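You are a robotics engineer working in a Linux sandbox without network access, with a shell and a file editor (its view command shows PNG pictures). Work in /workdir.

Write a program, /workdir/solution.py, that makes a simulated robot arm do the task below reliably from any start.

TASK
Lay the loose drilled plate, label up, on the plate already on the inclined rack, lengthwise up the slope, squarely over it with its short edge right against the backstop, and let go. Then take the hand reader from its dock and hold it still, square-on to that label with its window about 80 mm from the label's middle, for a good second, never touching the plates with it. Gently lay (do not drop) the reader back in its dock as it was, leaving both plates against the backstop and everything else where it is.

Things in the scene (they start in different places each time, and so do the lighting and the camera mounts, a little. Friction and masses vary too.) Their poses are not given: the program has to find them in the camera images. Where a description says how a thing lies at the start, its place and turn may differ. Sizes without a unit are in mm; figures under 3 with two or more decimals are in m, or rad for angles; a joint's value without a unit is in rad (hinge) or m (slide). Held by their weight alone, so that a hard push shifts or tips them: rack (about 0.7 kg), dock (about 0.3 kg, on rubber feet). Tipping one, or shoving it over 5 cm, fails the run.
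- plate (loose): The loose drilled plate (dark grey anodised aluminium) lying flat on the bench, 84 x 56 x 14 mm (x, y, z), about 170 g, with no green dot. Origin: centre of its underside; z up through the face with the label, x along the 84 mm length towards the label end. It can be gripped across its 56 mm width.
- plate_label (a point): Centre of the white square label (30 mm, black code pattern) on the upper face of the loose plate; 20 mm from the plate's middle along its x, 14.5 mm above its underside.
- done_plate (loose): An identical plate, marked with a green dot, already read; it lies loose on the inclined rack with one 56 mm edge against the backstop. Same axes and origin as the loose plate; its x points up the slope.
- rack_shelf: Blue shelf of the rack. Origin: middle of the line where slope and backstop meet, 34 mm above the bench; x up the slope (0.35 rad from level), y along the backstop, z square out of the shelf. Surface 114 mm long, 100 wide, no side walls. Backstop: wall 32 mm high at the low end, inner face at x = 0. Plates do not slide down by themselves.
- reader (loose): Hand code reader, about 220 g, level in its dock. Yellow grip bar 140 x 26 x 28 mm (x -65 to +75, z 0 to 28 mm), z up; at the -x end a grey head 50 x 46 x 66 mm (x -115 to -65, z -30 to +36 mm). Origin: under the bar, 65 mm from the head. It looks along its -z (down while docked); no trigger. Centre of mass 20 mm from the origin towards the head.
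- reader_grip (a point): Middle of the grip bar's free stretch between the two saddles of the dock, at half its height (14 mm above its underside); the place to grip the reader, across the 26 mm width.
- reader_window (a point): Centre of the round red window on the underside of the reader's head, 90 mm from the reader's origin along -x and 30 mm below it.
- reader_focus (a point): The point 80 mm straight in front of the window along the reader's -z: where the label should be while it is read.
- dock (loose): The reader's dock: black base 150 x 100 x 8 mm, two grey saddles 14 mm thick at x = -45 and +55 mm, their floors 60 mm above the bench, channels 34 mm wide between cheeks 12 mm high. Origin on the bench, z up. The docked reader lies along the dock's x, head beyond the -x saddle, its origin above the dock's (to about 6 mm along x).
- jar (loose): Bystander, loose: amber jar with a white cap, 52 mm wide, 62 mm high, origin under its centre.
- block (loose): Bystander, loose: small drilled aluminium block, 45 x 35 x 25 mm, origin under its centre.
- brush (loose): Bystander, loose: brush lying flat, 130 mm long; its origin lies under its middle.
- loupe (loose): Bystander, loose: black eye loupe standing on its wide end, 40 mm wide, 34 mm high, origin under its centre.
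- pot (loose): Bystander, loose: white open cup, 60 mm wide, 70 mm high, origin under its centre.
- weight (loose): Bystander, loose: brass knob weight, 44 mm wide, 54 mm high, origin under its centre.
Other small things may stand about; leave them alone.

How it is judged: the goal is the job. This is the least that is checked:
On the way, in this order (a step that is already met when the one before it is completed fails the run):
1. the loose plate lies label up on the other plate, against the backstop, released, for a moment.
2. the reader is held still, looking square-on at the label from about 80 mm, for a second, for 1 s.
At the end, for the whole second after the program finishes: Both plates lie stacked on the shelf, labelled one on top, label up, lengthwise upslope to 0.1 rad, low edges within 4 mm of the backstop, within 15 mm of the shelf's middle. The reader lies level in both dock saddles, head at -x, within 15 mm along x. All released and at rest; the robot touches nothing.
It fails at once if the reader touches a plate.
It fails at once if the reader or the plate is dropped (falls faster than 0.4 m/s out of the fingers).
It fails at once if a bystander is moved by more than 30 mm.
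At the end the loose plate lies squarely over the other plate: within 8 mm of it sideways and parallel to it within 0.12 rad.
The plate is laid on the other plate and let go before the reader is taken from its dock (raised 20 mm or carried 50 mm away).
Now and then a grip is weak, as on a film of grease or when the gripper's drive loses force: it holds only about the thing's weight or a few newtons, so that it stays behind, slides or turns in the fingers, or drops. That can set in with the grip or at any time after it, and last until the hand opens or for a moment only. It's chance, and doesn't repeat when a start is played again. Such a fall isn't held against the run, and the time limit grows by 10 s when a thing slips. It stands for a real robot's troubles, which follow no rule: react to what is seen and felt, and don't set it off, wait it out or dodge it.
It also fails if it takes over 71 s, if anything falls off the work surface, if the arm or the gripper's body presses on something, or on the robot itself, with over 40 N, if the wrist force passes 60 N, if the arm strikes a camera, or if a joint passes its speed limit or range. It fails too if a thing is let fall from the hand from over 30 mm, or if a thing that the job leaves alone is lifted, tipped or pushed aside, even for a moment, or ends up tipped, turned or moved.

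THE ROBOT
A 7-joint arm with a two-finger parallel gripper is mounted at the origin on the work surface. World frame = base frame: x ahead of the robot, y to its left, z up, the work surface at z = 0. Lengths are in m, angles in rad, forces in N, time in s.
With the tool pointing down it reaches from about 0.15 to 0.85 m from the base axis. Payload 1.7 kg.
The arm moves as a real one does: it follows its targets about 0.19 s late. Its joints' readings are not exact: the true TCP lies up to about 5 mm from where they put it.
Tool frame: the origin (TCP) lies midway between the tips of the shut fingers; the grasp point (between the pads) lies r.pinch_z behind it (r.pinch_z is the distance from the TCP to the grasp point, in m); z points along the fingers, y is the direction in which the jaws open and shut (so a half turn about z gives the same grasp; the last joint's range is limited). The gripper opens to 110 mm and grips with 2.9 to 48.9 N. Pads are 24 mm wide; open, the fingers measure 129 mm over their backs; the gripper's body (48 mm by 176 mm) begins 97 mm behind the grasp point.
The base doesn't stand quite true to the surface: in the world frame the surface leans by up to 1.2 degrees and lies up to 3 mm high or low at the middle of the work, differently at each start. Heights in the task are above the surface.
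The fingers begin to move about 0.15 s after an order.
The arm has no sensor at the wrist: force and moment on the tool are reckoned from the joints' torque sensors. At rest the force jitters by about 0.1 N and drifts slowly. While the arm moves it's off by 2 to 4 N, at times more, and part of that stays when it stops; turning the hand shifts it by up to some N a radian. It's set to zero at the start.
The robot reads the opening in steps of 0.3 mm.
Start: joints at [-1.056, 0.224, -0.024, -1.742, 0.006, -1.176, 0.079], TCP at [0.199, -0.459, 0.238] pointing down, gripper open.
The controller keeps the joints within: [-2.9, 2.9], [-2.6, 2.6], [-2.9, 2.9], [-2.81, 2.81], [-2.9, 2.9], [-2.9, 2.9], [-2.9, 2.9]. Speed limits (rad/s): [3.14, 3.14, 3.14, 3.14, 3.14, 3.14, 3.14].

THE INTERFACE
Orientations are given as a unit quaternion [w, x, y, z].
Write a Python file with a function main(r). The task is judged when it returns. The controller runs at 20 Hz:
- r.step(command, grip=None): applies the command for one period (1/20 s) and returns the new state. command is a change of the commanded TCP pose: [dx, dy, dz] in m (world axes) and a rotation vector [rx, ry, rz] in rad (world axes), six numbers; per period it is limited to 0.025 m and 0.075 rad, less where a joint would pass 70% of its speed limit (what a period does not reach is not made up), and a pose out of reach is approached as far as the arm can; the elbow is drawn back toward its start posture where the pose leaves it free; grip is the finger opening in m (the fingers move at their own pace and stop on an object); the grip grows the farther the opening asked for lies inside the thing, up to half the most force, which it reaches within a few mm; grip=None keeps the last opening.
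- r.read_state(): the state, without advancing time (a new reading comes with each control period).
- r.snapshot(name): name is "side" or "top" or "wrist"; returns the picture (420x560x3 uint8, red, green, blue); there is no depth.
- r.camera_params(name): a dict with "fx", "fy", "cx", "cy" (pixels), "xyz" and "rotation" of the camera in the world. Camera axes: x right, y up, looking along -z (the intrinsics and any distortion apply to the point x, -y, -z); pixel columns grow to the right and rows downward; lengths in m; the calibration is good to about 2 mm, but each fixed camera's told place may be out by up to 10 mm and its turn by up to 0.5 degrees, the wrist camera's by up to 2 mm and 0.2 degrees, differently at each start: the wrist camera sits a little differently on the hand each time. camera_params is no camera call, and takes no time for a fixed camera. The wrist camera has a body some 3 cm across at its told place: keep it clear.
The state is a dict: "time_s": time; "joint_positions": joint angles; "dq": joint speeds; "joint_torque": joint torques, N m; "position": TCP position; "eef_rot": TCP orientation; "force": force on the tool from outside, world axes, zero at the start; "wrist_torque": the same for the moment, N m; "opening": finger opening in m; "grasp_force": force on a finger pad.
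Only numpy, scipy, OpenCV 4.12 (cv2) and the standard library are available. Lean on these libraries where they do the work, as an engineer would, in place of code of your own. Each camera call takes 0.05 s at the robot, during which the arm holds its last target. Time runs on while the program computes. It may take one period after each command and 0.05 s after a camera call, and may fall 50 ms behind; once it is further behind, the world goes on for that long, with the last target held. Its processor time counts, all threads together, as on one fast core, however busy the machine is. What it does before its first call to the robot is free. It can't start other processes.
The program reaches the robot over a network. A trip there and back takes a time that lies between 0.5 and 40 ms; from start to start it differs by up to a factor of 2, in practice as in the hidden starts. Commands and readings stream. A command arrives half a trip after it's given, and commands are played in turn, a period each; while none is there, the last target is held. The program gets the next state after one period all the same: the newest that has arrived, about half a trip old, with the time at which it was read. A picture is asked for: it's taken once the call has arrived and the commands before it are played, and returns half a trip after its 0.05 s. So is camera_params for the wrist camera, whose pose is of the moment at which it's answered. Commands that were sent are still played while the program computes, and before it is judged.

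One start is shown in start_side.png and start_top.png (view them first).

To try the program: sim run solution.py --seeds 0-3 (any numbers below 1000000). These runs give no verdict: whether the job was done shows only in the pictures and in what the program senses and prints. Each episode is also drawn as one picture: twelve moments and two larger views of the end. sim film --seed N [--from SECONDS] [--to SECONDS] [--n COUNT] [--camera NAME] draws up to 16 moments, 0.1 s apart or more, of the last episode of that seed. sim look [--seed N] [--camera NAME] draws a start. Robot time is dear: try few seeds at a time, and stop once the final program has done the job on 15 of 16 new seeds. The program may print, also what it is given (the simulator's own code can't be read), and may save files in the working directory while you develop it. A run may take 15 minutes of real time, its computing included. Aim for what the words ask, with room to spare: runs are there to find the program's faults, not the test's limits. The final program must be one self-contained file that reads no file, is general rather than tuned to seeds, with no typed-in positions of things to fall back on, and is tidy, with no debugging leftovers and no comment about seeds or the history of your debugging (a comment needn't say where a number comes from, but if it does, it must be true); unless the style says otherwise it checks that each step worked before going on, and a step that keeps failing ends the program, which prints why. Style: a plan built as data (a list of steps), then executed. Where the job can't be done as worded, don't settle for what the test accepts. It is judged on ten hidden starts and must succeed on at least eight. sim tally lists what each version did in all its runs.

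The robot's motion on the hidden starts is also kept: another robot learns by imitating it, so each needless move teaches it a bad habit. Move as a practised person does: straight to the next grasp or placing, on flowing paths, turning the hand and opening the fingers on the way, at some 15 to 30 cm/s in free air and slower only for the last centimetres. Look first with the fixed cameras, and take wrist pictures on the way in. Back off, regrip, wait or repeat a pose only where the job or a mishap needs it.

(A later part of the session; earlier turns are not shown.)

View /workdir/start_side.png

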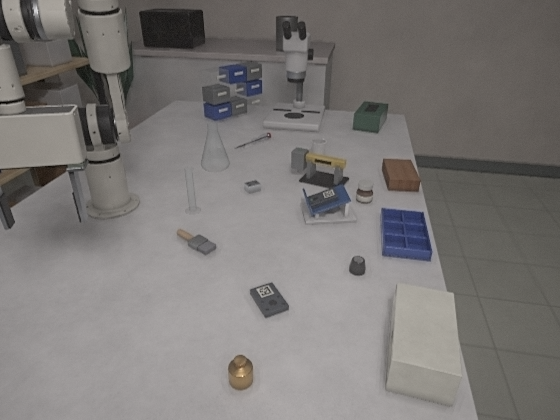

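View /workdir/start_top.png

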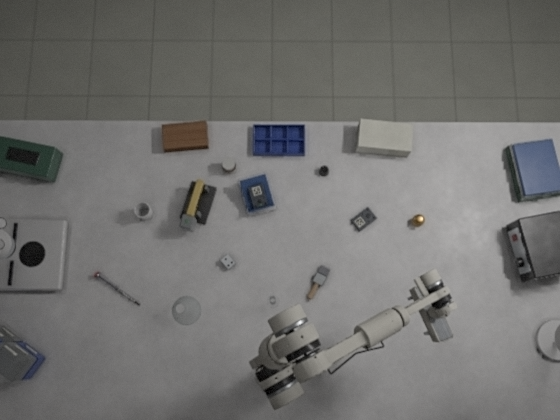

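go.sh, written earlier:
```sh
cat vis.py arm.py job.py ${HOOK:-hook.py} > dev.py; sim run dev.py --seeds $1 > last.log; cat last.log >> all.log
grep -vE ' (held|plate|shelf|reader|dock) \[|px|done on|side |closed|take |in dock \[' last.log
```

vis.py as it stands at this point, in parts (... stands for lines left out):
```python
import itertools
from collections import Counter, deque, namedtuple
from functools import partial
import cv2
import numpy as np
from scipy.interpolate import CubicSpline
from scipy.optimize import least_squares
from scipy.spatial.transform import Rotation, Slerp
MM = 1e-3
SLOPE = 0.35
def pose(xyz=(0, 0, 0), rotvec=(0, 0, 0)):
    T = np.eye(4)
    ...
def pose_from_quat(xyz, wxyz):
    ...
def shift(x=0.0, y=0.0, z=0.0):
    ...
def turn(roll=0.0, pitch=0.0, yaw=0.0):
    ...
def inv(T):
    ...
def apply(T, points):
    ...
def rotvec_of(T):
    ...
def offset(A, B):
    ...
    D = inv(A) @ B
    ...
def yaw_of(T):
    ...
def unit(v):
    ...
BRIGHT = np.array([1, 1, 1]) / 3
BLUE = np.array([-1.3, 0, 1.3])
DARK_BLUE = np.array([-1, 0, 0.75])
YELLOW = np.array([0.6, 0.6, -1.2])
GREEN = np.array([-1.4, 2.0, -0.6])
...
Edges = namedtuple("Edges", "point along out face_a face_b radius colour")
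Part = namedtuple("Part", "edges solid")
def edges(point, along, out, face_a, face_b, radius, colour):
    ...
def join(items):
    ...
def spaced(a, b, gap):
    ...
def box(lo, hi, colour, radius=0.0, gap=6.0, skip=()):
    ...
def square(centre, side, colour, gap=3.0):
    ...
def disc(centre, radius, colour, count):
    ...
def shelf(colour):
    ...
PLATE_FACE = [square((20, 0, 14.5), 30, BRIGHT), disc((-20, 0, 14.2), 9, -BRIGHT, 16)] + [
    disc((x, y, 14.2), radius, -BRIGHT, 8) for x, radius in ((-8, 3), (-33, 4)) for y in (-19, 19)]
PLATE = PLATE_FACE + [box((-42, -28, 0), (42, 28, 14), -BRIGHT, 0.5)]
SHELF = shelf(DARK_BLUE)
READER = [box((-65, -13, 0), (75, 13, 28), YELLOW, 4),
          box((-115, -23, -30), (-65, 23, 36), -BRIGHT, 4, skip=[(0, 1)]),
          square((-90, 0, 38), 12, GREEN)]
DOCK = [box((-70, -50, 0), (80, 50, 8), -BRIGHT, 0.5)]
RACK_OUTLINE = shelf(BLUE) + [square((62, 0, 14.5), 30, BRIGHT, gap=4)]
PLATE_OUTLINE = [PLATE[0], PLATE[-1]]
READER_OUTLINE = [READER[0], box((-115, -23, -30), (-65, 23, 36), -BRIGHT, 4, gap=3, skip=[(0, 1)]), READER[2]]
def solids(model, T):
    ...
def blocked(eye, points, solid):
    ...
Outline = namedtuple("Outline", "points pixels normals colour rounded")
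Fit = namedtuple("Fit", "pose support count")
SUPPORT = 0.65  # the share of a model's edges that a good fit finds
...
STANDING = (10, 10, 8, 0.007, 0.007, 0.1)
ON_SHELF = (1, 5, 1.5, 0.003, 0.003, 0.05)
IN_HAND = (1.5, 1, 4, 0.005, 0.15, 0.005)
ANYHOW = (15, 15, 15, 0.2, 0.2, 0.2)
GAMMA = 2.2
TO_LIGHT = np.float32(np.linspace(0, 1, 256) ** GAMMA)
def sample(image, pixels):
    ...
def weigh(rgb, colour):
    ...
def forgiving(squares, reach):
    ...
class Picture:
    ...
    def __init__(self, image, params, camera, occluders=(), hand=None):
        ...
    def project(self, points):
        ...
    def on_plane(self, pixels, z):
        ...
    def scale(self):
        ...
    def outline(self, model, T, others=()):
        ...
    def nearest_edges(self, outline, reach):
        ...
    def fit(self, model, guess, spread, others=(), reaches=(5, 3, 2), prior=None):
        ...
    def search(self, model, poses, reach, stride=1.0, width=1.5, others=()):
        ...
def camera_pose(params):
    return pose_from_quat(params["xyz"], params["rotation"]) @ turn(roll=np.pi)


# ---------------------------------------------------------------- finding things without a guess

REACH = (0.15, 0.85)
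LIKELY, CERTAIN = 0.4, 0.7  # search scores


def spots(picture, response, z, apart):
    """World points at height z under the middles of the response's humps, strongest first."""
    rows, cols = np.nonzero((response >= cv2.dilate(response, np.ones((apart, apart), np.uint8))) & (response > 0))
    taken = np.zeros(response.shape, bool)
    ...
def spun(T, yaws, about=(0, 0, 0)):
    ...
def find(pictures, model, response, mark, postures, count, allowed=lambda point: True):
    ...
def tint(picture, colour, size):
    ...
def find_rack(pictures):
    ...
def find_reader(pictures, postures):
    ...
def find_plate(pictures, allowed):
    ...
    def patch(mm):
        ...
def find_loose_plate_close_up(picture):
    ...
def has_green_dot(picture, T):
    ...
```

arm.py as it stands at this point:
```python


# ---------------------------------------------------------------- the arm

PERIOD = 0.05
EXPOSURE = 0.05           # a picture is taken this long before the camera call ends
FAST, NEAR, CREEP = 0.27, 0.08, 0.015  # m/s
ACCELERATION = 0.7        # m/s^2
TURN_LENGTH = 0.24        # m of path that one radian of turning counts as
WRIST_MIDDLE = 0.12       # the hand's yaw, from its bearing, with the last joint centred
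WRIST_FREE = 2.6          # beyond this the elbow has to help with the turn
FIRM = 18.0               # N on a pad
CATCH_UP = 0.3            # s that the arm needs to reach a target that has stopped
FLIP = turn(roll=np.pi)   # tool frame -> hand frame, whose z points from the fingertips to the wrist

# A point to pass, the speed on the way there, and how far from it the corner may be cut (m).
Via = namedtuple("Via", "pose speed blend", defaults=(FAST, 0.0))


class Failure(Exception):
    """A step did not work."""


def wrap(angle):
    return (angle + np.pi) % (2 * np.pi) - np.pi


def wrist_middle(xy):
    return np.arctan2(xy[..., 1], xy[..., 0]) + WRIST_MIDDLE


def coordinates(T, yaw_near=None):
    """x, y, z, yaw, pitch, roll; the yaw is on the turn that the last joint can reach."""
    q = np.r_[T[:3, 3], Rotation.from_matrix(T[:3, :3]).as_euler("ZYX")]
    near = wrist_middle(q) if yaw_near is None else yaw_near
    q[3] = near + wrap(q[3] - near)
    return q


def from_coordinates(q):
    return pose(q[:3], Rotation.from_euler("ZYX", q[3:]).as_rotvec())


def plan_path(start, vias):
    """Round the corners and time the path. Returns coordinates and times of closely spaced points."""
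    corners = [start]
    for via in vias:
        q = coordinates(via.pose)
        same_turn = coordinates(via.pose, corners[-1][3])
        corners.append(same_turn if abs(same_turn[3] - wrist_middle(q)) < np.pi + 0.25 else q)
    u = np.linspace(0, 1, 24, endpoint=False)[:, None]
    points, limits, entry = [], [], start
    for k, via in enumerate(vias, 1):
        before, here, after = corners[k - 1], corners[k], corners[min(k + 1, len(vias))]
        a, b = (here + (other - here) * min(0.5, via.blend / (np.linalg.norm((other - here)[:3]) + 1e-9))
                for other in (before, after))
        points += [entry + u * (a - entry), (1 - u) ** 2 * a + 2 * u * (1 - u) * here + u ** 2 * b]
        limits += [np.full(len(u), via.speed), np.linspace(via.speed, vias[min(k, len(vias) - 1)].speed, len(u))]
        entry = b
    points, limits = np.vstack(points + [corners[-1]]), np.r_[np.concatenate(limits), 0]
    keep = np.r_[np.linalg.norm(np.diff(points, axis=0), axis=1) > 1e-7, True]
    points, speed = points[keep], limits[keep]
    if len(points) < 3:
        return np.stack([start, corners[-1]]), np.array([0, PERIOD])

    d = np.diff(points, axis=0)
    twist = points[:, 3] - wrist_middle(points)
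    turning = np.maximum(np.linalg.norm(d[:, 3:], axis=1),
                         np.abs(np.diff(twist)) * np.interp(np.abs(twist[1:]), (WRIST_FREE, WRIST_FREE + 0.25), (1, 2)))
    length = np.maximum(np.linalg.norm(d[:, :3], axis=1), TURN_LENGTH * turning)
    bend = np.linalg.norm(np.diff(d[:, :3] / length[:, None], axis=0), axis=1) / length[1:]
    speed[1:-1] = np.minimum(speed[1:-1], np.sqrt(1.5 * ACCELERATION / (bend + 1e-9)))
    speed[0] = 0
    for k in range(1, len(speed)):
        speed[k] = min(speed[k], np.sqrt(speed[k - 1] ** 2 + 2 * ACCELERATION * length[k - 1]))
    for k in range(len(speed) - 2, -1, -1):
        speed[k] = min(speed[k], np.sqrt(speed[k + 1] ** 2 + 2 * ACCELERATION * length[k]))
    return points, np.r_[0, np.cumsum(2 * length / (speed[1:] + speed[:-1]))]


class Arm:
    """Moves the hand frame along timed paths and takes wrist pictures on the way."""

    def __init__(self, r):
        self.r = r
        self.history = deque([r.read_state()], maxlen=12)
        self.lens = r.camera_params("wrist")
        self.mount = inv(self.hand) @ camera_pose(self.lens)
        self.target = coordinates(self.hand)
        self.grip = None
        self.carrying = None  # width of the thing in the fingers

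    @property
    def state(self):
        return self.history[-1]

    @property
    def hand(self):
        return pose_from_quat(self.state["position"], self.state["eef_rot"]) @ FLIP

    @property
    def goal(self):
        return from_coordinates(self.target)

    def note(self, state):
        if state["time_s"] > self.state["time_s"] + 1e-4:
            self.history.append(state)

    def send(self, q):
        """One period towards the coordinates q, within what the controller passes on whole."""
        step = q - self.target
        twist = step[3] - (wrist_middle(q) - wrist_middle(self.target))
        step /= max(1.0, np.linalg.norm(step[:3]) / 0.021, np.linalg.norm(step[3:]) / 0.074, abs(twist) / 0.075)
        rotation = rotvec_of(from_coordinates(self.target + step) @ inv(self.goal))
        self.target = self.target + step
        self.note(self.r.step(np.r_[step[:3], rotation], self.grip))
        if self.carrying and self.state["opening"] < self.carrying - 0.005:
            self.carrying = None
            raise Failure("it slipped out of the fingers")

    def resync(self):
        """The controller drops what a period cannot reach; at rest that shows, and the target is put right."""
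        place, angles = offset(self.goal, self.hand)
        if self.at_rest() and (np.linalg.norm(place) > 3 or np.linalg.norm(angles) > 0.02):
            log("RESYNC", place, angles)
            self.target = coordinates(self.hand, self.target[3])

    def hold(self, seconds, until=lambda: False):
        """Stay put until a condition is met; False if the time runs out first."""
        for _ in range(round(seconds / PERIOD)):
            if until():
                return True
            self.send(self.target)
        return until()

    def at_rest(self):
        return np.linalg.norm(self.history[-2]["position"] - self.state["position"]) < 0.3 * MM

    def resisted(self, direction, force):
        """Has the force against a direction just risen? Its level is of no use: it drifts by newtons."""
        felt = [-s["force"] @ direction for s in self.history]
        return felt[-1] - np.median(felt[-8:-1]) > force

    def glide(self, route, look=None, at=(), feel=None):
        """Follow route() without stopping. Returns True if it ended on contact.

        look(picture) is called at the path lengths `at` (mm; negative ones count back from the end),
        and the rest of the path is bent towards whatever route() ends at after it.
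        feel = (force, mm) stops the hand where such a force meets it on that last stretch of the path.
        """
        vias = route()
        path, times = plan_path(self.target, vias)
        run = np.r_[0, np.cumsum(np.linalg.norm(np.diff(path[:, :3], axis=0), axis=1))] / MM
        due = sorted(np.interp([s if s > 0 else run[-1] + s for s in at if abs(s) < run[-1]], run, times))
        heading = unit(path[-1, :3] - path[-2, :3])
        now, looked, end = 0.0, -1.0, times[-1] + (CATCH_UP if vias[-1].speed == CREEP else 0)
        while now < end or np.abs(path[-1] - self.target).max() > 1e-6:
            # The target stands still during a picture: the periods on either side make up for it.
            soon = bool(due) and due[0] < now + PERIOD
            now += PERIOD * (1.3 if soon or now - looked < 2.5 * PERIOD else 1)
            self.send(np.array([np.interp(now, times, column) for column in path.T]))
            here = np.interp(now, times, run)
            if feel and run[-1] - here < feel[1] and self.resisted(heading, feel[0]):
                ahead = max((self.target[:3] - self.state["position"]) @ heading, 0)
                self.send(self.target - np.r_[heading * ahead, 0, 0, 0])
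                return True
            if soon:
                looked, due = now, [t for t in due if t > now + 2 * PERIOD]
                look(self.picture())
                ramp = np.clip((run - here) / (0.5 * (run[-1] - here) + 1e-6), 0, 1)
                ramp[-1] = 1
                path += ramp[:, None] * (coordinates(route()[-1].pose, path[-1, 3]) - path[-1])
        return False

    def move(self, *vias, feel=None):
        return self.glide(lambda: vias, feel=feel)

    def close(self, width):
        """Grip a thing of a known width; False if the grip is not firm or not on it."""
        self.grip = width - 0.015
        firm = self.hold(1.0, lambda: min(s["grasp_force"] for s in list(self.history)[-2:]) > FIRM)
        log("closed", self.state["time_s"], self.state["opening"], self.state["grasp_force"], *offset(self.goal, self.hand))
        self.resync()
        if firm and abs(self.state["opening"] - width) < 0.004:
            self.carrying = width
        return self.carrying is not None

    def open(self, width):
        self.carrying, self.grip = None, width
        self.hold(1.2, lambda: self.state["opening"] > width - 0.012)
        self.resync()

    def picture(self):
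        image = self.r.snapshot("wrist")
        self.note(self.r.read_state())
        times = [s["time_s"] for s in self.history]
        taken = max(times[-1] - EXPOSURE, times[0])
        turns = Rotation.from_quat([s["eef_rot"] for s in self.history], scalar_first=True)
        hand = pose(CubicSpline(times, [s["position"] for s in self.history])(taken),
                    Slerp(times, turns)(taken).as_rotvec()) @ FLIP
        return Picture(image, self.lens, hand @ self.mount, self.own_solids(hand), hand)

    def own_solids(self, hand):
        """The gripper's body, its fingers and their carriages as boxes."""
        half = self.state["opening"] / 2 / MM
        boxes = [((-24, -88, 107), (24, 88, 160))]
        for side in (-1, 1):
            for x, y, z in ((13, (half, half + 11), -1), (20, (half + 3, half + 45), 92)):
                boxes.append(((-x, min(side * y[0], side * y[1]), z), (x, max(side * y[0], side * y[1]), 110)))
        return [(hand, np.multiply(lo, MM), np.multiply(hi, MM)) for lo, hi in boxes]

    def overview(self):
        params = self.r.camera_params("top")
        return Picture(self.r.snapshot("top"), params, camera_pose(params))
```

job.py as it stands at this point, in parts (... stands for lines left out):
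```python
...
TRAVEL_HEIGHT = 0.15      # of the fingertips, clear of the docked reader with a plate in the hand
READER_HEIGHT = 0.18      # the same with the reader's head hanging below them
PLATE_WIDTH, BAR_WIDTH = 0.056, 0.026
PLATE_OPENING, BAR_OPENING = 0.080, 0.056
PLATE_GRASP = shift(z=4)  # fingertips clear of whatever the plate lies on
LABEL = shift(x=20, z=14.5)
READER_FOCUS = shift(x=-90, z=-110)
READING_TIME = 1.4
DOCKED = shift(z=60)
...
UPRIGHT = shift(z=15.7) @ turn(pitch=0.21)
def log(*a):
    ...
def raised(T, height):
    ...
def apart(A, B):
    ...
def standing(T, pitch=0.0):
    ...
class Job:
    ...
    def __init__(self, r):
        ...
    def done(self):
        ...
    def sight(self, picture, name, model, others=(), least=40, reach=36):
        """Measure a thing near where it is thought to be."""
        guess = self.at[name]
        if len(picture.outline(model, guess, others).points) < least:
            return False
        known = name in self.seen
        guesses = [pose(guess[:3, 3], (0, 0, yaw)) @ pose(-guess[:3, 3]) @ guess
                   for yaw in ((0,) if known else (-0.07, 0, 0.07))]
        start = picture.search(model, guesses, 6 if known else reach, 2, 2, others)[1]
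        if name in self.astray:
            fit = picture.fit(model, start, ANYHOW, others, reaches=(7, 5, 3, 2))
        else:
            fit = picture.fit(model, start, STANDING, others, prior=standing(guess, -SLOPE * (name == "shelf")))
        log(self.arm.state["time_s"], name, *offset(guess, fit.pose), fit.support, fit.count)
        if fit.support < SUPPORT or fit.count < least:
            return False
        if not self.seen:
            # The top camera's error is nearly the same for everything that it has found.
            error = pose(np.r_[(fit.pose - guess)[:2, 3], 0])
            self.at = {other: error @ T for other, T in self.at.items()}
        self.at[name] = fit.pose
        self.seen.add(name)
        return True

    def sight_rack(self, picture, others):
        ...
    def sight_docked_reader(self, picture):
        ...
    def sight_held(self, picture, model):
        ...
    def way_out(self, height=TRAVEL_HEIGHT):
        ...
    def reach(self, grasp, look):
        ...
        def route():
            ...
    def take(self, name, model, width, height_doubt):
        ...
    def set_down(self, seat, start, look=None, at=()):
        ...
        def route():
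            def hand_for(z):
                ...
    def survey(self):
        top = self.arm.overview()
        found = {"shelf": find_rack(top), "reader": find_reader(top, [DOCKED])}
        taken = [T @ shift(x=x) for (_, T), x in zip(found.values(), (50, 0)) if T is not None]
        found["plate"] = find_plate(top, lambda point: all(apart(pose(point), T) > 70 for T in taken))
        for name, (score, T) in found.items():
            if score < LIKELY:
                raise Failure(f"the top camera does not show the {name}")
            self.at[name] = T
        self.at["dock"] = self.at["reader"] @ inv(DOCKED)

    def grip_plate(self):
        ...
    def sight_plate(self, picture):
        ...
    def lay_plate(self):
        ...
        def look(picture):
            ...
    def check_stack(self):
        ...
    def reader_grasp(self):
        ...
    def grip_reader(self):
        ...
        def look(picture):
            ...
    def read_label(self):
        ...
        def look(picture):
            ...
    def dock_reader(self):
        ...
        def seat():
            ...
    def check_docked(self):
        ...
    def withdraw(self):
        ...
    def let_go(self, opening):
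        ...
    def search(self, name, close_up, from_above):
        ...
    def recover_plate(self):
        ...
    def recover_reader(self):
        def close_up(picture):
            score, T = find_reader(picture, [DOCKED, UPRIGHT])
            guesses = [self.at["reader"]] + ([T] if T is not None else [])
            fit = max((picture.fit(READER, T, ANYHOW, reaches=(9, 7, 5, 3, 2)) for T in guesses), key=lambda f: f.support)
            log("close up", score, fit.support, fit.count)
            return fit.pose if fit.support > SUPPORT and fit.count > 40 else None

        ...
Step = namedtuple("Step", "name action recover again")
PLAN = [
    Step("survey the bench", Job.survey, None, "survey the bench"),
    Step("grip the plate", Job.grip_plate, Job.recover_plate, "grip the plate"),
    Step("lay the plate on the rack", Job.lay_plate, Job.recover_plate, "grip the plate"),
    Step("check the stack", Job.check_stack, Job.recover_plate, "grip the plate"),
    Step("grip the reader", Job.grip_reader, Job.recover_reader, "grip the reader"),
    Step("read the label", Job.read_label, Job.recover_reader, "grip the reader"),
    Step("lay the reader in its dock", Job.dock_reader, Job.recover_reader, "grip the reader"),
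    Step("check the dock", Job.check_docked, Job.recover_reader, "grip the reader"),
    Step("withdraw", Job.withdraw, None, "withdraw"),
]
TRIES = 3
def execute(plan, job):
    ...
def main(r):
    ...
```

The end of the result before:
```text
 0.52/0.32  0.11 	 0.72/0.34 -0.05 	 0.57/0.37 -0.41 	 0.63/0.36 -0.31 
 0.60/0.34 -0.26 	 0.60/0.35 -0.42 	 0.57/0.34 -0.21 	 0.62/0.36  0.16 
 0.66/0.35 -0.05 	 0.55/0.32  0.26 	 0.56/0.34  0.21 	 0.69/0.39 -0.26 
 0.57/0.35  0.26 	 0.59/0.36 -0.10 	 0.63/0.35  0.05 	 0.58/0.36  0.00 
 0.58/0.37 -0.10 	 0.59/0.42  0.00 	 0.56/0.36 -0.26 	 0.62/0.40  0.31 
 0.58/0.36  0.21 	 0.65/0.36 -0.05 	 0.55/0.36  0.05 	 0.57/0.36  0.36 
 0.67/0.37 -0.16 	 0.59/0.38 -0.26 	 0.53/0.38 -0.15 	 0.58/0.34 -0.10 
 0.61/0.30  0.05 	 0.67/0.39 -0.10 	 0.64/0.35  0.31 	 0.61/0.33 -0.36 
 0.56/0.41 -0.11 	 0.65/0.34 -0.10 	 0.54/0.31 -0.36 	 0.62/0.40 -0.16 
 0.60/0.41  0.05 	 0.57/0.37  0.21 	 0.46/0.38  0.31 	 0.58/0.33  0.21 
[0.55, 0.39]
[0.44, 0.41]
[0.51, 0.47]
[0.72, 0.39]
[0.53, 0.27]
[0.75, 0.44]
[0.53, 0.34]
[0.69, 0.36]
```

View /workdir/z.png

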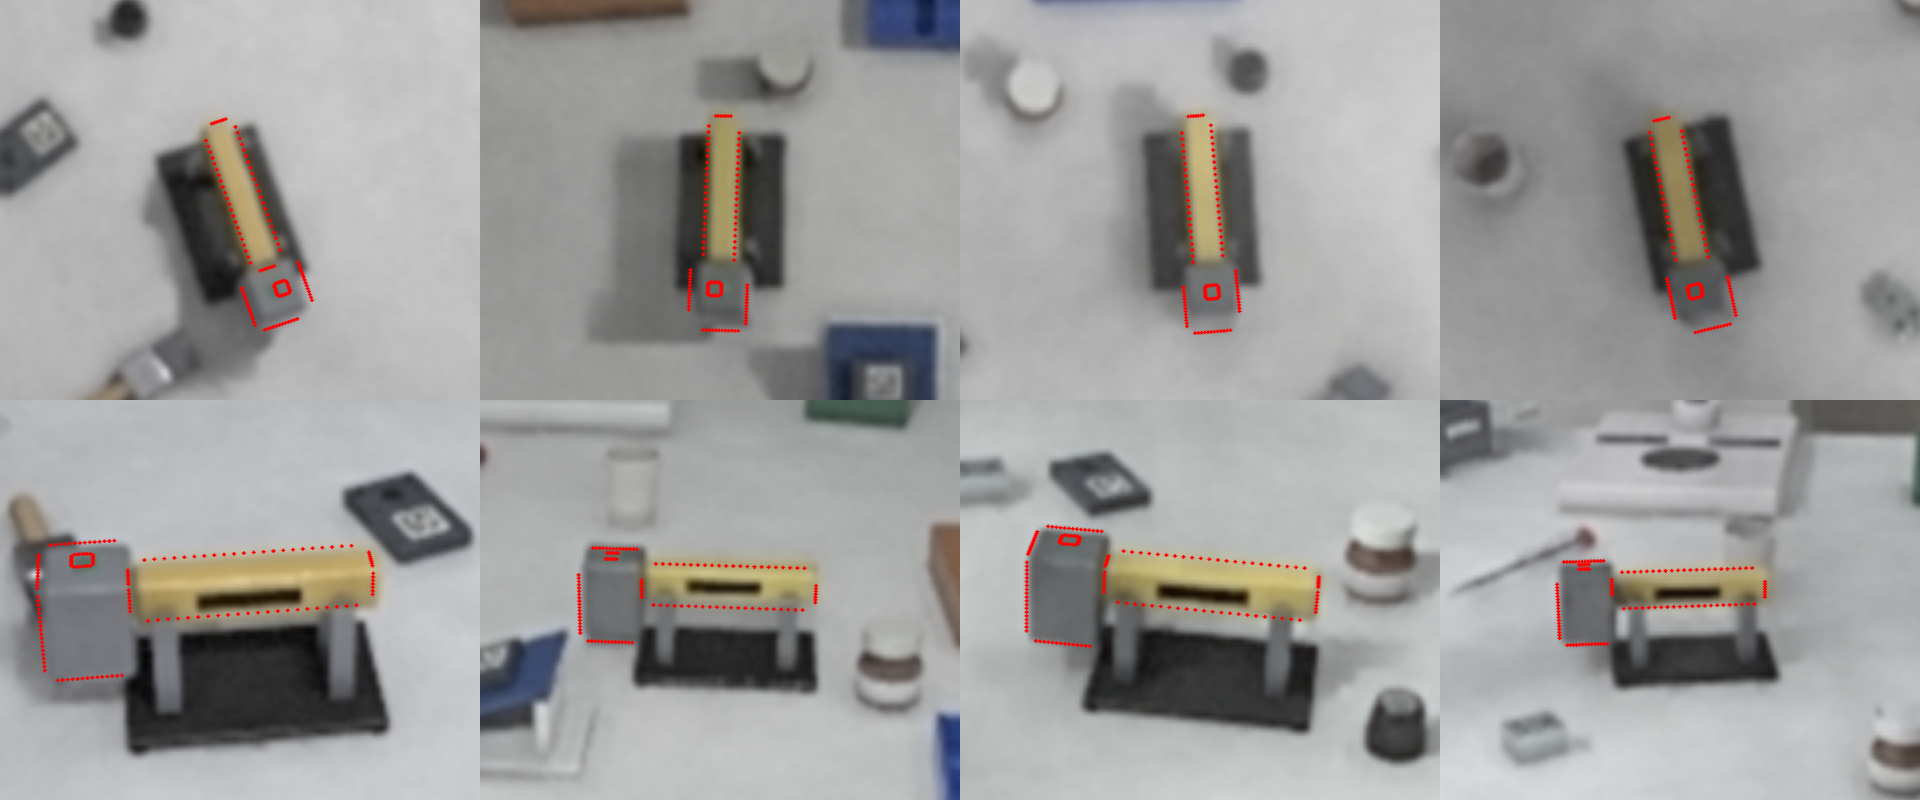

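```bash
cd /workdir; python3 - <<'E'
def rep(s,a,b):
    assert a in s,a
    return s.replace(a,b)
s=open('vis.py').read()
s=rep(s,"LIKELY, CERTAIN = 0.4, 0.7","LIKELY, CERTAIN = 0.35, 0.68")
open('vis.py','w').write(s)
s=open('arm.py').read()
s=rep(s,'''    def overview(self):
        params = self.r.camera_params("top")
        return Picture(self.r.snapshot("top"), params, camera_pose(params))
''','''    def overview(self):
        """Pictures from the fixed cameras, the top one first."""
        shots = [(self.r.snapshot(name), self.r.camera_params(name)) for name in ("top", "side")]
        self.note(self.r.read_state())
        return [Picture(image, params, camera_pose(params)) for image, params in shots]
''')
open('arm.py','w').write(s)
s=open('job.py').read()
s=rep(s,'''        top = self.arm.overview()
        found = {"shelf": find_rack(top), "reader": find_reader(top, [DOCKED])}''','''        views = self.arm.overview()
        found = {"shelf": find_rack(views), "reader": find_reader(views, [DOCKED])}''')
s=rep(s,'find_plate(top, lambda point: all','find_plate(views, lambda point: all')
s=rep(s,"the top camera does not show","the fixed cameras do not show")
s=rep(s,"find_reader(picture, [DOCKED","find_reader([picture], [DOCKED")
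s=rep(s,'''        guesses = [pose(guess[:3, 3], (0, 0, yaw)) @ pose(-guess[:3, 3]) @ guess
                   for yaw in ((0,) if known else (-0.07, 0, 0.07))]
''','''        guesses = [guess] if known else spun(guess, (-0.07, 0, 0.07))
''')
open('job.py','w').write(s)
E
bash go.sh 2-7
```

```text
seed 2: ran (30.06 s, 0.51 s of it while the program computed)
  peaks (forces smoothed over 0.04 s; joint_speed as a share of its limit): {'wrist_N': 30.23, 'joint_speed': 0.53}
  printed:
    touch 10.933 True [ 0.824  0.223 -0.841] [ 0.001 -0.002 -0.   ]
    stop 11.683 False [-0.754 -0.775 13.386] [-0.001 -0.001 -0.   ]
    STACK [-0.103 -0.73   0.069] [0.008 0.015 0.   ]
    SLID
    15.4 s: could not read the label: it slipped out of the fingers
    close up 0.97459173 1.0 65
    READ 19.4 [ 0.231 -1.414  0.703] [-0.008 -0.014 -0.001]
    touch 23.35 True [ 1.041 -0.035  2.926] [ 0.001 -0.003 -0.   ]
    DOCKED [ 5.175  0.46  -6.335] [ 0.099 -0.013  0.001]
    23.8 s: could not check the dock: the reader lies [ 5.2  0.5 -6.3] mm and [ 0.1  -0.01  0.  ] rad off its place
    close up 0.9678528 0.846 65
    touch 27.142 False [ 0.395 -0.33  -3.637] [ 0.001 -0.001 -0.   ]
    DOCKED [ 3.738 -0.108 -4.835] [ 0.079 -0.013  0.002]
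    Done: the plate is stacked and read, and the reader is back in its dock.
    rec 109327
seed 3: ran (23.52 s, 0.43 s of it while the program computed)
  peaks (forces smoothed over 0.04 s; joint_speed as a share of its limit): {'wrist_N': 9.79, 'joint_speed': 0.5}
  printed:
    touch 9.167 True [ 1.38   2.243 -1.515] [-0.003 -0.001 -0.008]
    stop 9.917 False [-1.035  2.543 13.589] [-0.003  0.001 -0.008]
    STACK [-0.157  3.876  0.256] [ 0.008 -0.011 -0.006]
    SLID
    touch 15.133 True [-0.343  1.826 -1.716] [-0.004  0.001 -0.009]
    15.5 s: could not read the label: the grip on the reader is weak
    close up 0.899279 0.968 62
    SLID
    touch 18.442 True [-0.636  1.462 -1.034] [-0.005  0.001 -0.009]
    18.8 s: could not read the label: the grip on the reader is weak
    close up 0.90839404 0.985 65
    SLID
    touch 21.683 True [-0.352  1.687 -0.623] [-0.004  0.001 -0.009]
    22.0 s: could not read the label: the grip on the reader is weak
    Giving up: could not read the label in 3 tries
    rec 87003
seed 4: ran (26.04 s, 0.43 s of it while the program computed)
  peaks (forces smoothed over 0.04 s; joint_speed as a share of its limit): {'wrist_N': 42.47, 'joint_speed': 0.28}
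  printed:
    touch 7.825 True [0.692 0.002 0.988] [ 0.    -0.002  0.   ]
    stop 8.525 False [-0.271 -0.311 15.642] [ 0.    -0.002  0.   ]
    STACK [-0.046  0.083  0.14 ] [ 0.003  0.014 -0.004]
    SLID
    12.7 s: could not read the label: it slipped out of the fingers
    close up 0.69247615 1.0 71
    READ 18.458 [ 0.169 -1.168  0.34 ] [-0.004 -0.014  0.   ]
    SLID
    touch 23.15 True [ 0.473 -0.115 -2.311] [ 0.    -0.001  0.   ]
    DOCKED [ 5.543 -0.099  0.   ] [ 0.    -0.    -0.002]
    Done: the plate is stacked and read, and the reader is back in its dock.
    rec 128913
seed 5: ran (25.45 s, 0.29 s of it while the program computed)
  peaks (forces smoothed over 0.04 s; joint_speed as a share of its limit): {'wrist_N': 12.07, 'joint_speed': 0.32}
  printed:
    touch 9.442 True [ 2.191 -0.527 -0.581] [-0.    -0.004 -0.001]
    stop 10.292 False [-1.388 -0.401 14.19 ] [-0.001 -0.003  0.   ]
    STACK [0.078 0.245 0.285] [ 0.013  0.011 -0.006]
    READ 17.467 [-0.587  0.445  0.736] [-0.013 -0.01   0.   ]
    touch 22.558 True [ 0.529 -0.239 -0.045] [-0.    -0.002  0.   ]
    DOCKED [ 3.048  1.091 -5.253] [ 0.077 -0.013  0.003]
    Done: the plate is stacked and read, and the reader is back in its dock.
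    rec 114740
seed 6: ran (27.77 s, 0.32 s of it while the program computed)
  peaks (forces smoothed over 0.04 s; joint_speed as a share of its limit): {'wrist_N': 16.22, 'joint_speed': 0.29}
  printed:
    touch 9.608 True [ 0.778 -0.671 -0.069] [-0.    -0.002  0.001]
    stop 10.358 False [-0.1   -0.219 14.324] [-0.    -0.002  0.001]
    STACK [-0.061  0.495  0.297] [ 0.003  0.025 -0.004]
    READ 19.033 [-0.067  1.241  0.585] [-0.002 -0.025 -0.   ]
    touch 24.867 True [ 0.331 -0.194 -0.046] [ 0.    -0.002  0.   ]
    DOCKED [6.033 1.757 0.   ] [-0.     0.     0.001]
    Done: the plate is stacked and read, and the reader is back in its dock.
    rec 169728
seed 7: ran (31.62 s, 0.28 s of it while the program computed)
  peaks (forces smoothed over 0.04 s; joint_speed as a share of its limit): {'wrist_N': 14.96, 'joint_speed': 0.51}
  printed:
    touch 10.267 True [0.626 0.604 0.477] [-0.002 -0.001 -0.003]
    stop 10.967 False [-0.72   0.832 14.997] [-0.001 -0.001 -0.003]
    STACK [-0.342  1.148  0.002] [ 0.011  0.009 -0.002]
    READ 16.117 [-1.162  1.192  0.561] [-0.013 -0.007 -0.004]
    SLID
    SLID
    touch 20.267 True [0.225 0.574 0.219] [-0.002 -0.    -0.003]
    20.6 s: could not read the label: the grip on the reader is weak
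    close up 0.93991977 0.877 65
    READ 24.292 [-0.646  1.252  0.258] [-0.012 -0.008 -0.004]
    touch 28.717 False [-0.021  0.838 -3.646] [-0.001  0.    -0.003]
    DOCKED [ 4.17   1.667 -5.931] [ 0.069 -0.04  -0.008]
    Done: the plate is stacked and read, and the reader is back in its dock.
    rec 77903
seed 2 drawn, picture: /workdir/pics/film_88_2.png
seed 3 drawn, picture: /workdir/pics/film_88_3.png
seed 4 drawn, picture: /workdir/pics/film_88_4.png
seed 5 drawn, picture: /workdir/pics/film_88_5.png
seed 6 drawn, picture: /workdir/pics/film_88_6.png
seed 7 drawn, picture: /workdir/pics/film_88_7.png
6 run
```

```bash
cd /workdir; awk '/STACK/{p=1} /^seed/{print;p=0} p' last.log | cut -c1-150
```

```text
seed 2: ran (30.06 s, 0.51 s of it while the program computed)
    STACK [-0.103 -0.73   0.069] [0.008 0.015 0.   ]
    13.45 reader [-6.323 -5.585 -2.203] [-0.007 -0.003  0.093] 0.62 71
    13.883 reader [-7.558 -4.915 -2.431] [ 0.002 -0.005  0.109] 0.929 99
    13.883 dock [-3.391  2.037 -1.267] [0.    0.004 0.006] 0.905 63
       reader in dock [ 3.103 -2.047  1.282] [-0.    -0.004 -0.006]
    closed 14.733 0.026 24.407 [0.459 0.119 0.702] [ 0.    -0.001  0.   ]
    take [ 0.269 -0.195  0.003] [ 0.    -0.004  0.   ] 0.87 46
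    side 0.313
    15.2 held [ 1.224  0.229 -0.559] [ 0.     0.017 -0.   ] 0.906 53 7.149
            px 4.309
    SLID
    15.4 s: could not read the label: it slipped out of the fingers
    close up 0.97459173 1.0 65
    FOUND reader [0.606 0.09  0.06 ] [-0.298 -0.02   0.063]
    closed 17.275 0.026 24.003 [ 0.262 -0.185  0.608] [ 0.    -0.001  0.   ]
    take [ 0.227  0.343 -0.017] [ 0.    -0.003  0.   ] 0.891 46
    side -0.5
    17.742 held [ 0.054 -0.01  -1.38 ] [ 0.    -0.004  0.   ] 0.862 58 23.928
            px 2.252
    18.067 held [ 0.071 -0.028 -1.149] [ 0.    -0.006  0.001] 0.81 58 23.928
            px 2.045
    18.65 held [-0.638  0.046 -1.349] [ 0.     0.033 -0.001] 0.776 58 23.929
            px 0.795
    READ 19.4 [ 0.231 -1.414  0.703] [-0.008 -0.014 -0.001]
    20.883 held [-0.625  0.018 -0.869] [-0.     0.032 -0.001] 0.81 58 23.929
            px 1.301
    21.967 held [-0.598 -0.011 -0.972] [ 0.     0.028 -0.002] 0.81 58 23.929
            px 0.917
    22.55 held [-0.068 -0.027 -0.892] [ 0.    -0.     0.001] 0.776 58 23.929
            px 1.209
    touch 23.35 True [ 1.041 -0.035  2.926] [ 0.001 -0.003 -0.   ]
    23.783 reader [ 0.777  0.962 -8.5  ] [ 0.096 -0.01   0.001] 0.833 72
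    23.783 dock [-0.252  0.359  0.767] [-0.002  0.    -0.001] 0.915 47
       reader in dock [ 5.175  0.46  -6.335] [ 0.099 -0.013  0.001]
    DOCKED [ 5.175  0.46  -6.335] [ 0.099 -0.013  0.001]
    23.8 s: could not check the dock: the reader lies [ 5.2  0.5 -6.3] mm and [ 0.1  -0.01  0.  ] rad off its place
    close up 0.9678528 0.846 65
    FOUND reader [0.608 0.086 0.053] [-0.297 -0.032  0.085]
    closed 25.158 0.027 24.447 [ 0.251 -0.115  0.435] [-0.    -0.001  0.   ]
    take [0.055 0.046 0.018] [ 0.    -0.002  0.001] 0.824 51
    side -0.146
    touch 27.142 False [ 0.395 -0.33  -3.637] [ 0.001 -0.001 -0.   ]
    27.575 reader [ 0.218  0.01  -1.267] [ 0.081 -0.013  0.   ] 0.932 59
    27.575 dock [ 0.052 -0.083 -0.073] [ 0.002 -0.001 -0.002] 0.917 48
       reader in dock [ 3.738 -0.108 -4.835] [ 0.079 -0.013  0.002]
    DOCKED [ 3.738 -0.108 -4.835] [ 0.079 -0.013  0.002]
    Done: the plate is stacked and read, and the reader is back in its dock.
    rec 109327
seed 3: ran (23.52 s, 0.43 s of it while the program computed)
    STACK [-0.157  3.876  0.256] [ 0.008 -0.011 -0.006]
    12.133 reader [ 7.558 -2.569 -8.723] [ 0.    -0.007  0.063] 0.736 72
    12.133 dock [-1.767  0.827  0.833] [0.005 0.007 0.024] 0.889 63
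       reader in dock [ 1.333 -0.575 -0.819] [-0.005 -0.007 -0.024]
    12.567 reader [-1.089  0.387  0.336] [-0.003 -0.008  0.005] 0.914 105
    12.567 dock [-1.037  0.26   1.039] [-0.004 -0.004  0.   ] 0.877 65
       reader in dock [ 1.51  -0.667 -0.711] [ 0.001 -0.005 -0.02 ]
    closed 13.417 0.026 24.349 [-0.706  1.973  1.059] [-0.003  0.002 -0.009]
    take [ 0.293  1.627 -0.018] [-0.    -0.004 -0.005] 0.957 46
    side 0.16
    13.883 held [ 0.689 -0.014 -1.343] [ 0.    -0.015  0.001] 0.811 53 24.322
            px 3.787
    SLID
    touch 15.133 True [-0.343  1.826 -1.716] [-0.004  0.001 -0.009]
    15.5 s: could not read the label: the grip on the reader is weak
    close up 0.899279 0.968 62
    FOUND reader [ 0.527 -0.403  0.055] [-0.233 -0.02   0.041]
    closed 16.775 0.026 24.163 [-0.912  2.013  0.585] [-0.003  0.002 -0.009]
    take [ 0.202  2.271 -0.03 ] [-0.    -0.002 -0.002] 0.913 46
    side -0.429
    17.242 held [ 0.312 -0.068 -2.088] [ 0.    -0.014 -0.001] 0.811 53 24.132
            px 4.105
    SLID
    touch 18.442 True [-0.636  1.462 -1.034] [-0.005  0.001 -0.009]
    18.8 s: could not read the label: the grip on the reader is weak
    close up 0.90839404 0.985 65
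    FOUND reader [ 0.527 -0.403  0.055] [-0.236 -0.023  0.035]
    closed 20.067 0.026 24.253 [-0.92   2.159  0.608] [-0.003  0.003 -0.009]
    take [ 0.238  1.827 -0.028] [-0.    -0.003 -0.004] 0.978 46
    side 0.158
    20.533 held [ 0.    -0.033 -1.963] [ 0.    -0.002 -0.001] 0.849 53 24.235
            px 2.863
    SLID
    touch 21.683 True [-0.352  1.687 -0.623] [-0.004  0.001 -0.009]
    22.0 s: could not read the label: the grip on the reader is weak
    Giving up: could not read the label in 3 tries
    rec 87003
seed 4: ran (26.04 s, 0.43 s of it while the program computed)
    STACK [-0.046  0.083  0.14 ] [ 0.003  0.014 -0.004]
    10.683 reader [-2.439 -7.686 -1.16 ] [-0.005 -0.001  0.064] 0.803 71
    10.683 dock [-6.125  2.024  0.315] [ 0.008  0.004 -0.011] 0.902 61
       reader in dock [ 5.892 -1.471 -0.275] [-0.008 -0.004  0.011]
    11.117 reader [-1.063  1.632 -0.718] [-0.005 -0.007 -0.005] 0.97 100
    11.117 dock [-1.002  1.519 -1.147] [-0.003  0.001 -0.001] 0.964 56
       reader in dock [ 5.779 -1.533  0.428] [-0.003 -0.008  0.007]
    closed 11.967 0.026 24.439 [ 0.469 -0.168  0.929] [ 0.    -0.002  0.   ]
    take [ 0.144 -0.327 -0.005] [ 0.    -0.005  0.007] 0.913 46
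    side 0.177
    12.433 held [-1.273  0.016 -1.218] [ 0.     0.003 -0.   ] 0.873 55 9.124
            px 3.133
    SLID
    12.7 s: could not read the label: it slipped out of the fingers
    close up 0.69247615 1.0 71
    FOUND reader [ 0.557 -0.05   0.065] [-0.215  0.018 -0.481]
    14.292 reader [ 0.344 -1.112  1.701] [ 0.    -0.021 -0.006] 0.965 115
    14.292 dock [-0.16   0.14   2.899] [-0.001 -0.    -0.001] 0.934 61
       reader in dock [ 4.38  -5.97   6.079] [-0.48  -0.007 -0.001]
    14.975 reader [-0.179  0.785 -3.071] [0.005 0.003 0.006] 0.95 100
       reader in dock [ 4.224 -6.69   2.991] [-0.475 -0.003  0.004]
    closed 15.825 0.026 24.346 [ 0.68  -0.995  0.423] [-0.    -0.001 -0.001]
    take [-0.015 -0.558 -0.   ] [ 0.    -0.     0.003] 0.913 46
    side -0.45
    16.292 held [ 0.243 -0.042 -0.277] [ 0.    -0.011  0.001] 0.936 47 24.354
            px 0.349
    16.625 held [ 0.098 -0.02  -0.078] [ 0.    -0.004  0.001] 0.915 47 24.353
            px 0.205
    17.658 held [ 0.441 -0.214 -1.448] [ 0.    -0.01   0.002] 0.957 46 24.352
            px 0.944
    READ 18.458 [ 0.169 -1.168  0.34 ] [-0.004 -0.014  0.   ]
    19.942 held [ 0.212 -0.221 -0.959] [ 0.    -0.001  0.001] 0.913 46 24.351
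            px 0.703
    21.517 held [ 0.68  -0.38  -1.562] [ 0.    -0.025  0.002] 0.717 53 24.351
            px 1.399
    22.1 held [ 1.49  -0.212 -0.735] [ 0.    -0.026  0.002] 0.717 53 24.353
            px 2.557
    SLID
    touch 23.15 True [ 0.473 -0.115 -2.311] [ 0.    -0.001  0.   ]
    23.575 reader [-0.678  0.05  -2.493] [ 0.022 -0.015 -0.003] 0.845 58
    23.575 dock [-0.026  0.05  -1.604] [ 0.     0.001 -0.001] 0.88 50
       reader in dock [ 5.543 -0.099 -3.194] [ 0.022 -0.017 -0.002]
    DOCKED [ 5.543 -0.099  0.   ] [ 0.    -0.    -0.002]
    Done: the plate is stacked and read, and the reader is back in its dock.
    rec 128913
seed 5: ran (25.45 s, 0.29 s of it while the program computed)
    STACK [0.078 0.245 0.285] [ 0.013  0.011 -0.006]
    13.0 reader [-3.774 -8.124  1.593] [ 0.003 -0.005  0.107] 0.485 97
    13.383 reader [-3.672 -8.067 -0.239] [ 0.001 -0.006  0.121] 0.929 99
    13.383 dock [-1.963  1.39  -1.29 ] [ 0.001  0.007 -0.003] 0.757 70
       reader in dock [ 1.564 -1.353  1.302] [-0.001 -0.007  0.003]
    closed 14.283 0.026 24.397 [0.322 0.022 0.776] [ 0.    -0.001  0.   ]
    take [ 0.113 -0.565 -0.007] [ 0.    -0.003  0.002] 0.978 46
    side 0.585
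    14.75 held [ 0.091 -0.009 -0.336] [ 0.    -0.006  0.   ] 0.828 58 24.404
            px 0.918
    15.083 held [0.    0.    0.844] [ 0.    -0.007  0.001] 0.793 58 24.403
            px 0.889
    16.667 held [ 0.036 -0.047  0.179] [ 0.    -0.006  0.002] 0.818 55 24.403
            px 0.347
    READ 17.467 [-0.587  0.445  0.736] [-0.013 -0.01   0.   ]
    18.95 held [-0.009  0.    -0.158] [ 0.    -0.006  0.002] 0.759 58 24.403
            px 0.535
    21.025 held [-0.101  0.058  0.427] [ 0.    -0.001  0.002] 0.828 58 24.403
            px 0.768
    21.608 held [-0.032 -0.007  0.799] [ 0.    -0.006  0.001] 0.885 52 24.404
            px 0.952
    touch 22.558 True [ 0.529 -0.239 -0.045] [-0.    -0.002  0.   ]
    22.983 reader [ 0.521  1.472 -4.132] [ 0.077 -0.013  0.   ] 0.831 65
    22.983 dock [-0.31   0.143  1.071] [-0.    -0.002 -0.002] 0.8 50
       reader in dock [ 3.048  1.091 -5.253] [ 0.077 -0.013  0.003]
    DOCKED [ 3.048  1.091 -5.253] [ 0.077 -0.013  0.003]
    Done: the plate is stacked and read, and the reader is back in its dock.
    rec 114740
seed 6: ran (27.77 s, 0.32 s of it while the program computed)
    STACK [-0.061  0.495  0.297] [ 0.003  0.025 -0.004]
    13.775 reader [-3.39  -0.862  3.366] [0.007 0.002 0.087] 0.868 76
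    13.775 dock [-5.673  0.873 -1.869] [-0.01   0.003  0.018] 0.839 62
       reader in dock [ 5.466 -1.589  1.873] [ 0.01  -0.003 -0.018]
    14.158 reader [ 0.787 -1.592  0.244] [ 0.001 -0.006  0.007] 1.0 100
    14.158 dock [ 0.496 -1.836 -1.128] [ 0.002 -0.001  0.004] 0.919 62
       reader in dock [ 5.756 -1.236  1.373] [-0.002 -0.006 -0.016]
    closed 15.058 0.026 24.429 [ 0.13  -0.399  0.724] [ 0.    -0.001  0.   ]
    take [-0.044 -0.725  0.004] [ 0.    -0.002  0.003] 0.935 46
    side 0.342
    15.525 held [-0.004  0.026 -0.023] [ 0.  0. -0.] 0.976 41 24.431
            px 0.11
    15.85 held [ 0.194 -0.051 -0.625] [ 0.    -0.006  0.001] 0.913 46 24.431
            px 0.311
    18.183 held [ 0.223 -0.122 -2.26 ] [0.    0.004 0.   ] 0.736 53 24.431
            px 0.637
    READ 19.033 [-0.067  1.241  0.585] [-0.002 -0.025 -0.   ]
    20.508 held [ 0.198 -0.099 -2.174] [0.    0.005 0.001] 0.717 53 24.431
            px 0.625
    23.342 held [ 0.003  0.048 -1.003] [0.    0.007 0.   ] 0.976 41 24.431
            px 0.587
    23.917 held [ 0.134 -0.044 -0.644] [ 0.    -0.004  0.   ] 0.911 45 24.431
            px 0.238
    touch 24.867 True [ 0.331 -0.194 -0.046] [ 0.    -0.002  0.   ]
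    25.3 reader [-0.016  1.278  1.657] [ 0.051 -0.006 -0.001] 0.931 58
    25.3 dock [-0.013 -0.669  0.872] [-0.     0.001 -0.001] 0.878 49
       reader in dock [6.033 1.757 0.743] [ 0.051 -0.009  0.001]
    DOCKED [6.033 1.757 0.   ] [-0.     0.     0.001]
    Done: the plate is stacked and read, and the reader is back in its dock.
    rec 169728
seed 7: ran (31.62 s, 0.28 s of it while the program computed)
    STACK [-0.342  1.148  0.002] [ 0.011  0.009 -0.002]
    12.617 reader [ 2.095 -1.97  -1.544] [ 0.002 -0.006  0.021] 0.735 83
    12.617 dock [-3.497  0.451  1.524] [0.003 0.002 0.012] 0.887 62
       reader in dock [ 3.362 -0.289 -1.515] [-0.003 -0.002 -0.012]
    12.992 reader [ 0.567 -0.064 -0.921] [-0.005 -0.006 -0.004] 1.0 104
    12.992 dock [ 0.843  0.636 -1.048] [-0.003  0.003 -0.001] 0.906 64
       reader in dock [ 2.933 -1.196  0.131] [-0.002 -0.009 -0.015]
    closed 13.892 0.026 24.388 [-0.338  0.701  0.5  ] [-0.002  0.001 -0.003]
    take [ 0.418  0.449 -0.016] [ 0.    -0.004  0.001] 0.826 46
    side 0.2
    14.35 held [-0.008 -0.04  -1.204] [ 0.    -0.013  0.   ] 0.792 53 24.393
            px 2.353
    14.683 held [ 0.057 -0.035 -0.926] [ 0.    -0.018  0.   ] 0.811 53 24.393
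            px 2.348
    15.367 held [-0.08  -0.055  0.088] [0.    0.007 0.001] 0.774 53 24.392
            px 0.63
    READ 16.117 [-1.162  1.192  0.561] [-0.013 -0.007 -0.004]
    17.6 held [-1.234  0.036  0.903] [-0.     0.04  -0.001] 0.792 53 24.392
            px 5.28
    SLID
    18.783 held [ 1.127 -0.023 -0.533] [ 0.    -0.036  0.001] 0.755 53 24.392
            px 4.429
    SLID
    19.317 held [ 0.102 -0.055 -0.765] [ 0.    -0.015  0.   ] 0.792 53 24.393
            px 2.028
    touch 20.267 True [0.225 0.574 0.219] [-0.002 -0.    -0.003]
    20.6 s: could not read the label: the grip on the reader is weak
    close up 0.93991977 0.877 65
    FOUND reader [ 0.598 -0.047  0.053] [ 0.24  -0.035  0.08 ]
    closed 21.992 0.026 24.45 [0.259 0.923 0.291] [-0.001  0.    -0.003]
    take [0.168 1.435 0.013] [-0.    -0.003  0.001] 0.87 46
    side -0.573
    22.442 held [-0.071  0.025  0.509] [ 0.     0.002 -0.   ] 0.843 51 24.449
            px 0.16
    22.767 held [0.063 0.003 0.655] [ 0.    -0.004 -0.   ] 0.863 51 24.449
            px 0.272
    23.442 held [-0.143  0.031  0.984] [0.    0.006 0.   ] 0.882 51 24.448
            px 0.259
    READ 24.292 [-0.646  1.252  0.258] [-0.012 -0.008 -0.004]
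    25.767 held [-0.474  0.051  1.424] [-0.     0.025 -0.   ] 0.843 51 24.449
            px 0.556
    26.942 held [0.01  0.037 1.198] [ 0.    -0.005  0.001] 0.863 51 24.449
            px 0.599
    27.467 held [ 0.186 -0.006  0.832] [ 0.    -0.011  0.   ] 0.882 51 24.448
            px 0.421
    touch 28.717 False [-0.021  0.838 -3.646] [-0.001  0.    -0.003]
    29.15 reader [ 0.972  0.284 -1.842] [ 0.07  -0.046 -0.006] 0.862 65
    29.15 dock [ 0.005 -0.55   0.42 ] [-0.    -0.005 -0.002] 0.958 48
       reader in dock [ 4.17   1.667 -5.931] [ 0.069 -0.04  -0.008]
    DOCKED [ 4.17   1.667 -5.931] [ 0.069 -0.04  -0.008]
    Done: the plate is stacked and read, and the reader is back in its dock.
    rec 77903
seed 2 drawn, picture: /workdir/pics/film_88_2.png
seed 3 drawn, picture: /workdir/pics/film_88_3.png
seed 4 drawn, picture: /workdir/pics/film_88_4.png
seed 5 drawn, picture: /workdir/pics/film_88_5.png
seed 6 drawn, picture: /workdir/pics/film_88_6.png
seed 7 drawn, picture: /workdir/pics/film_88_7.png
```

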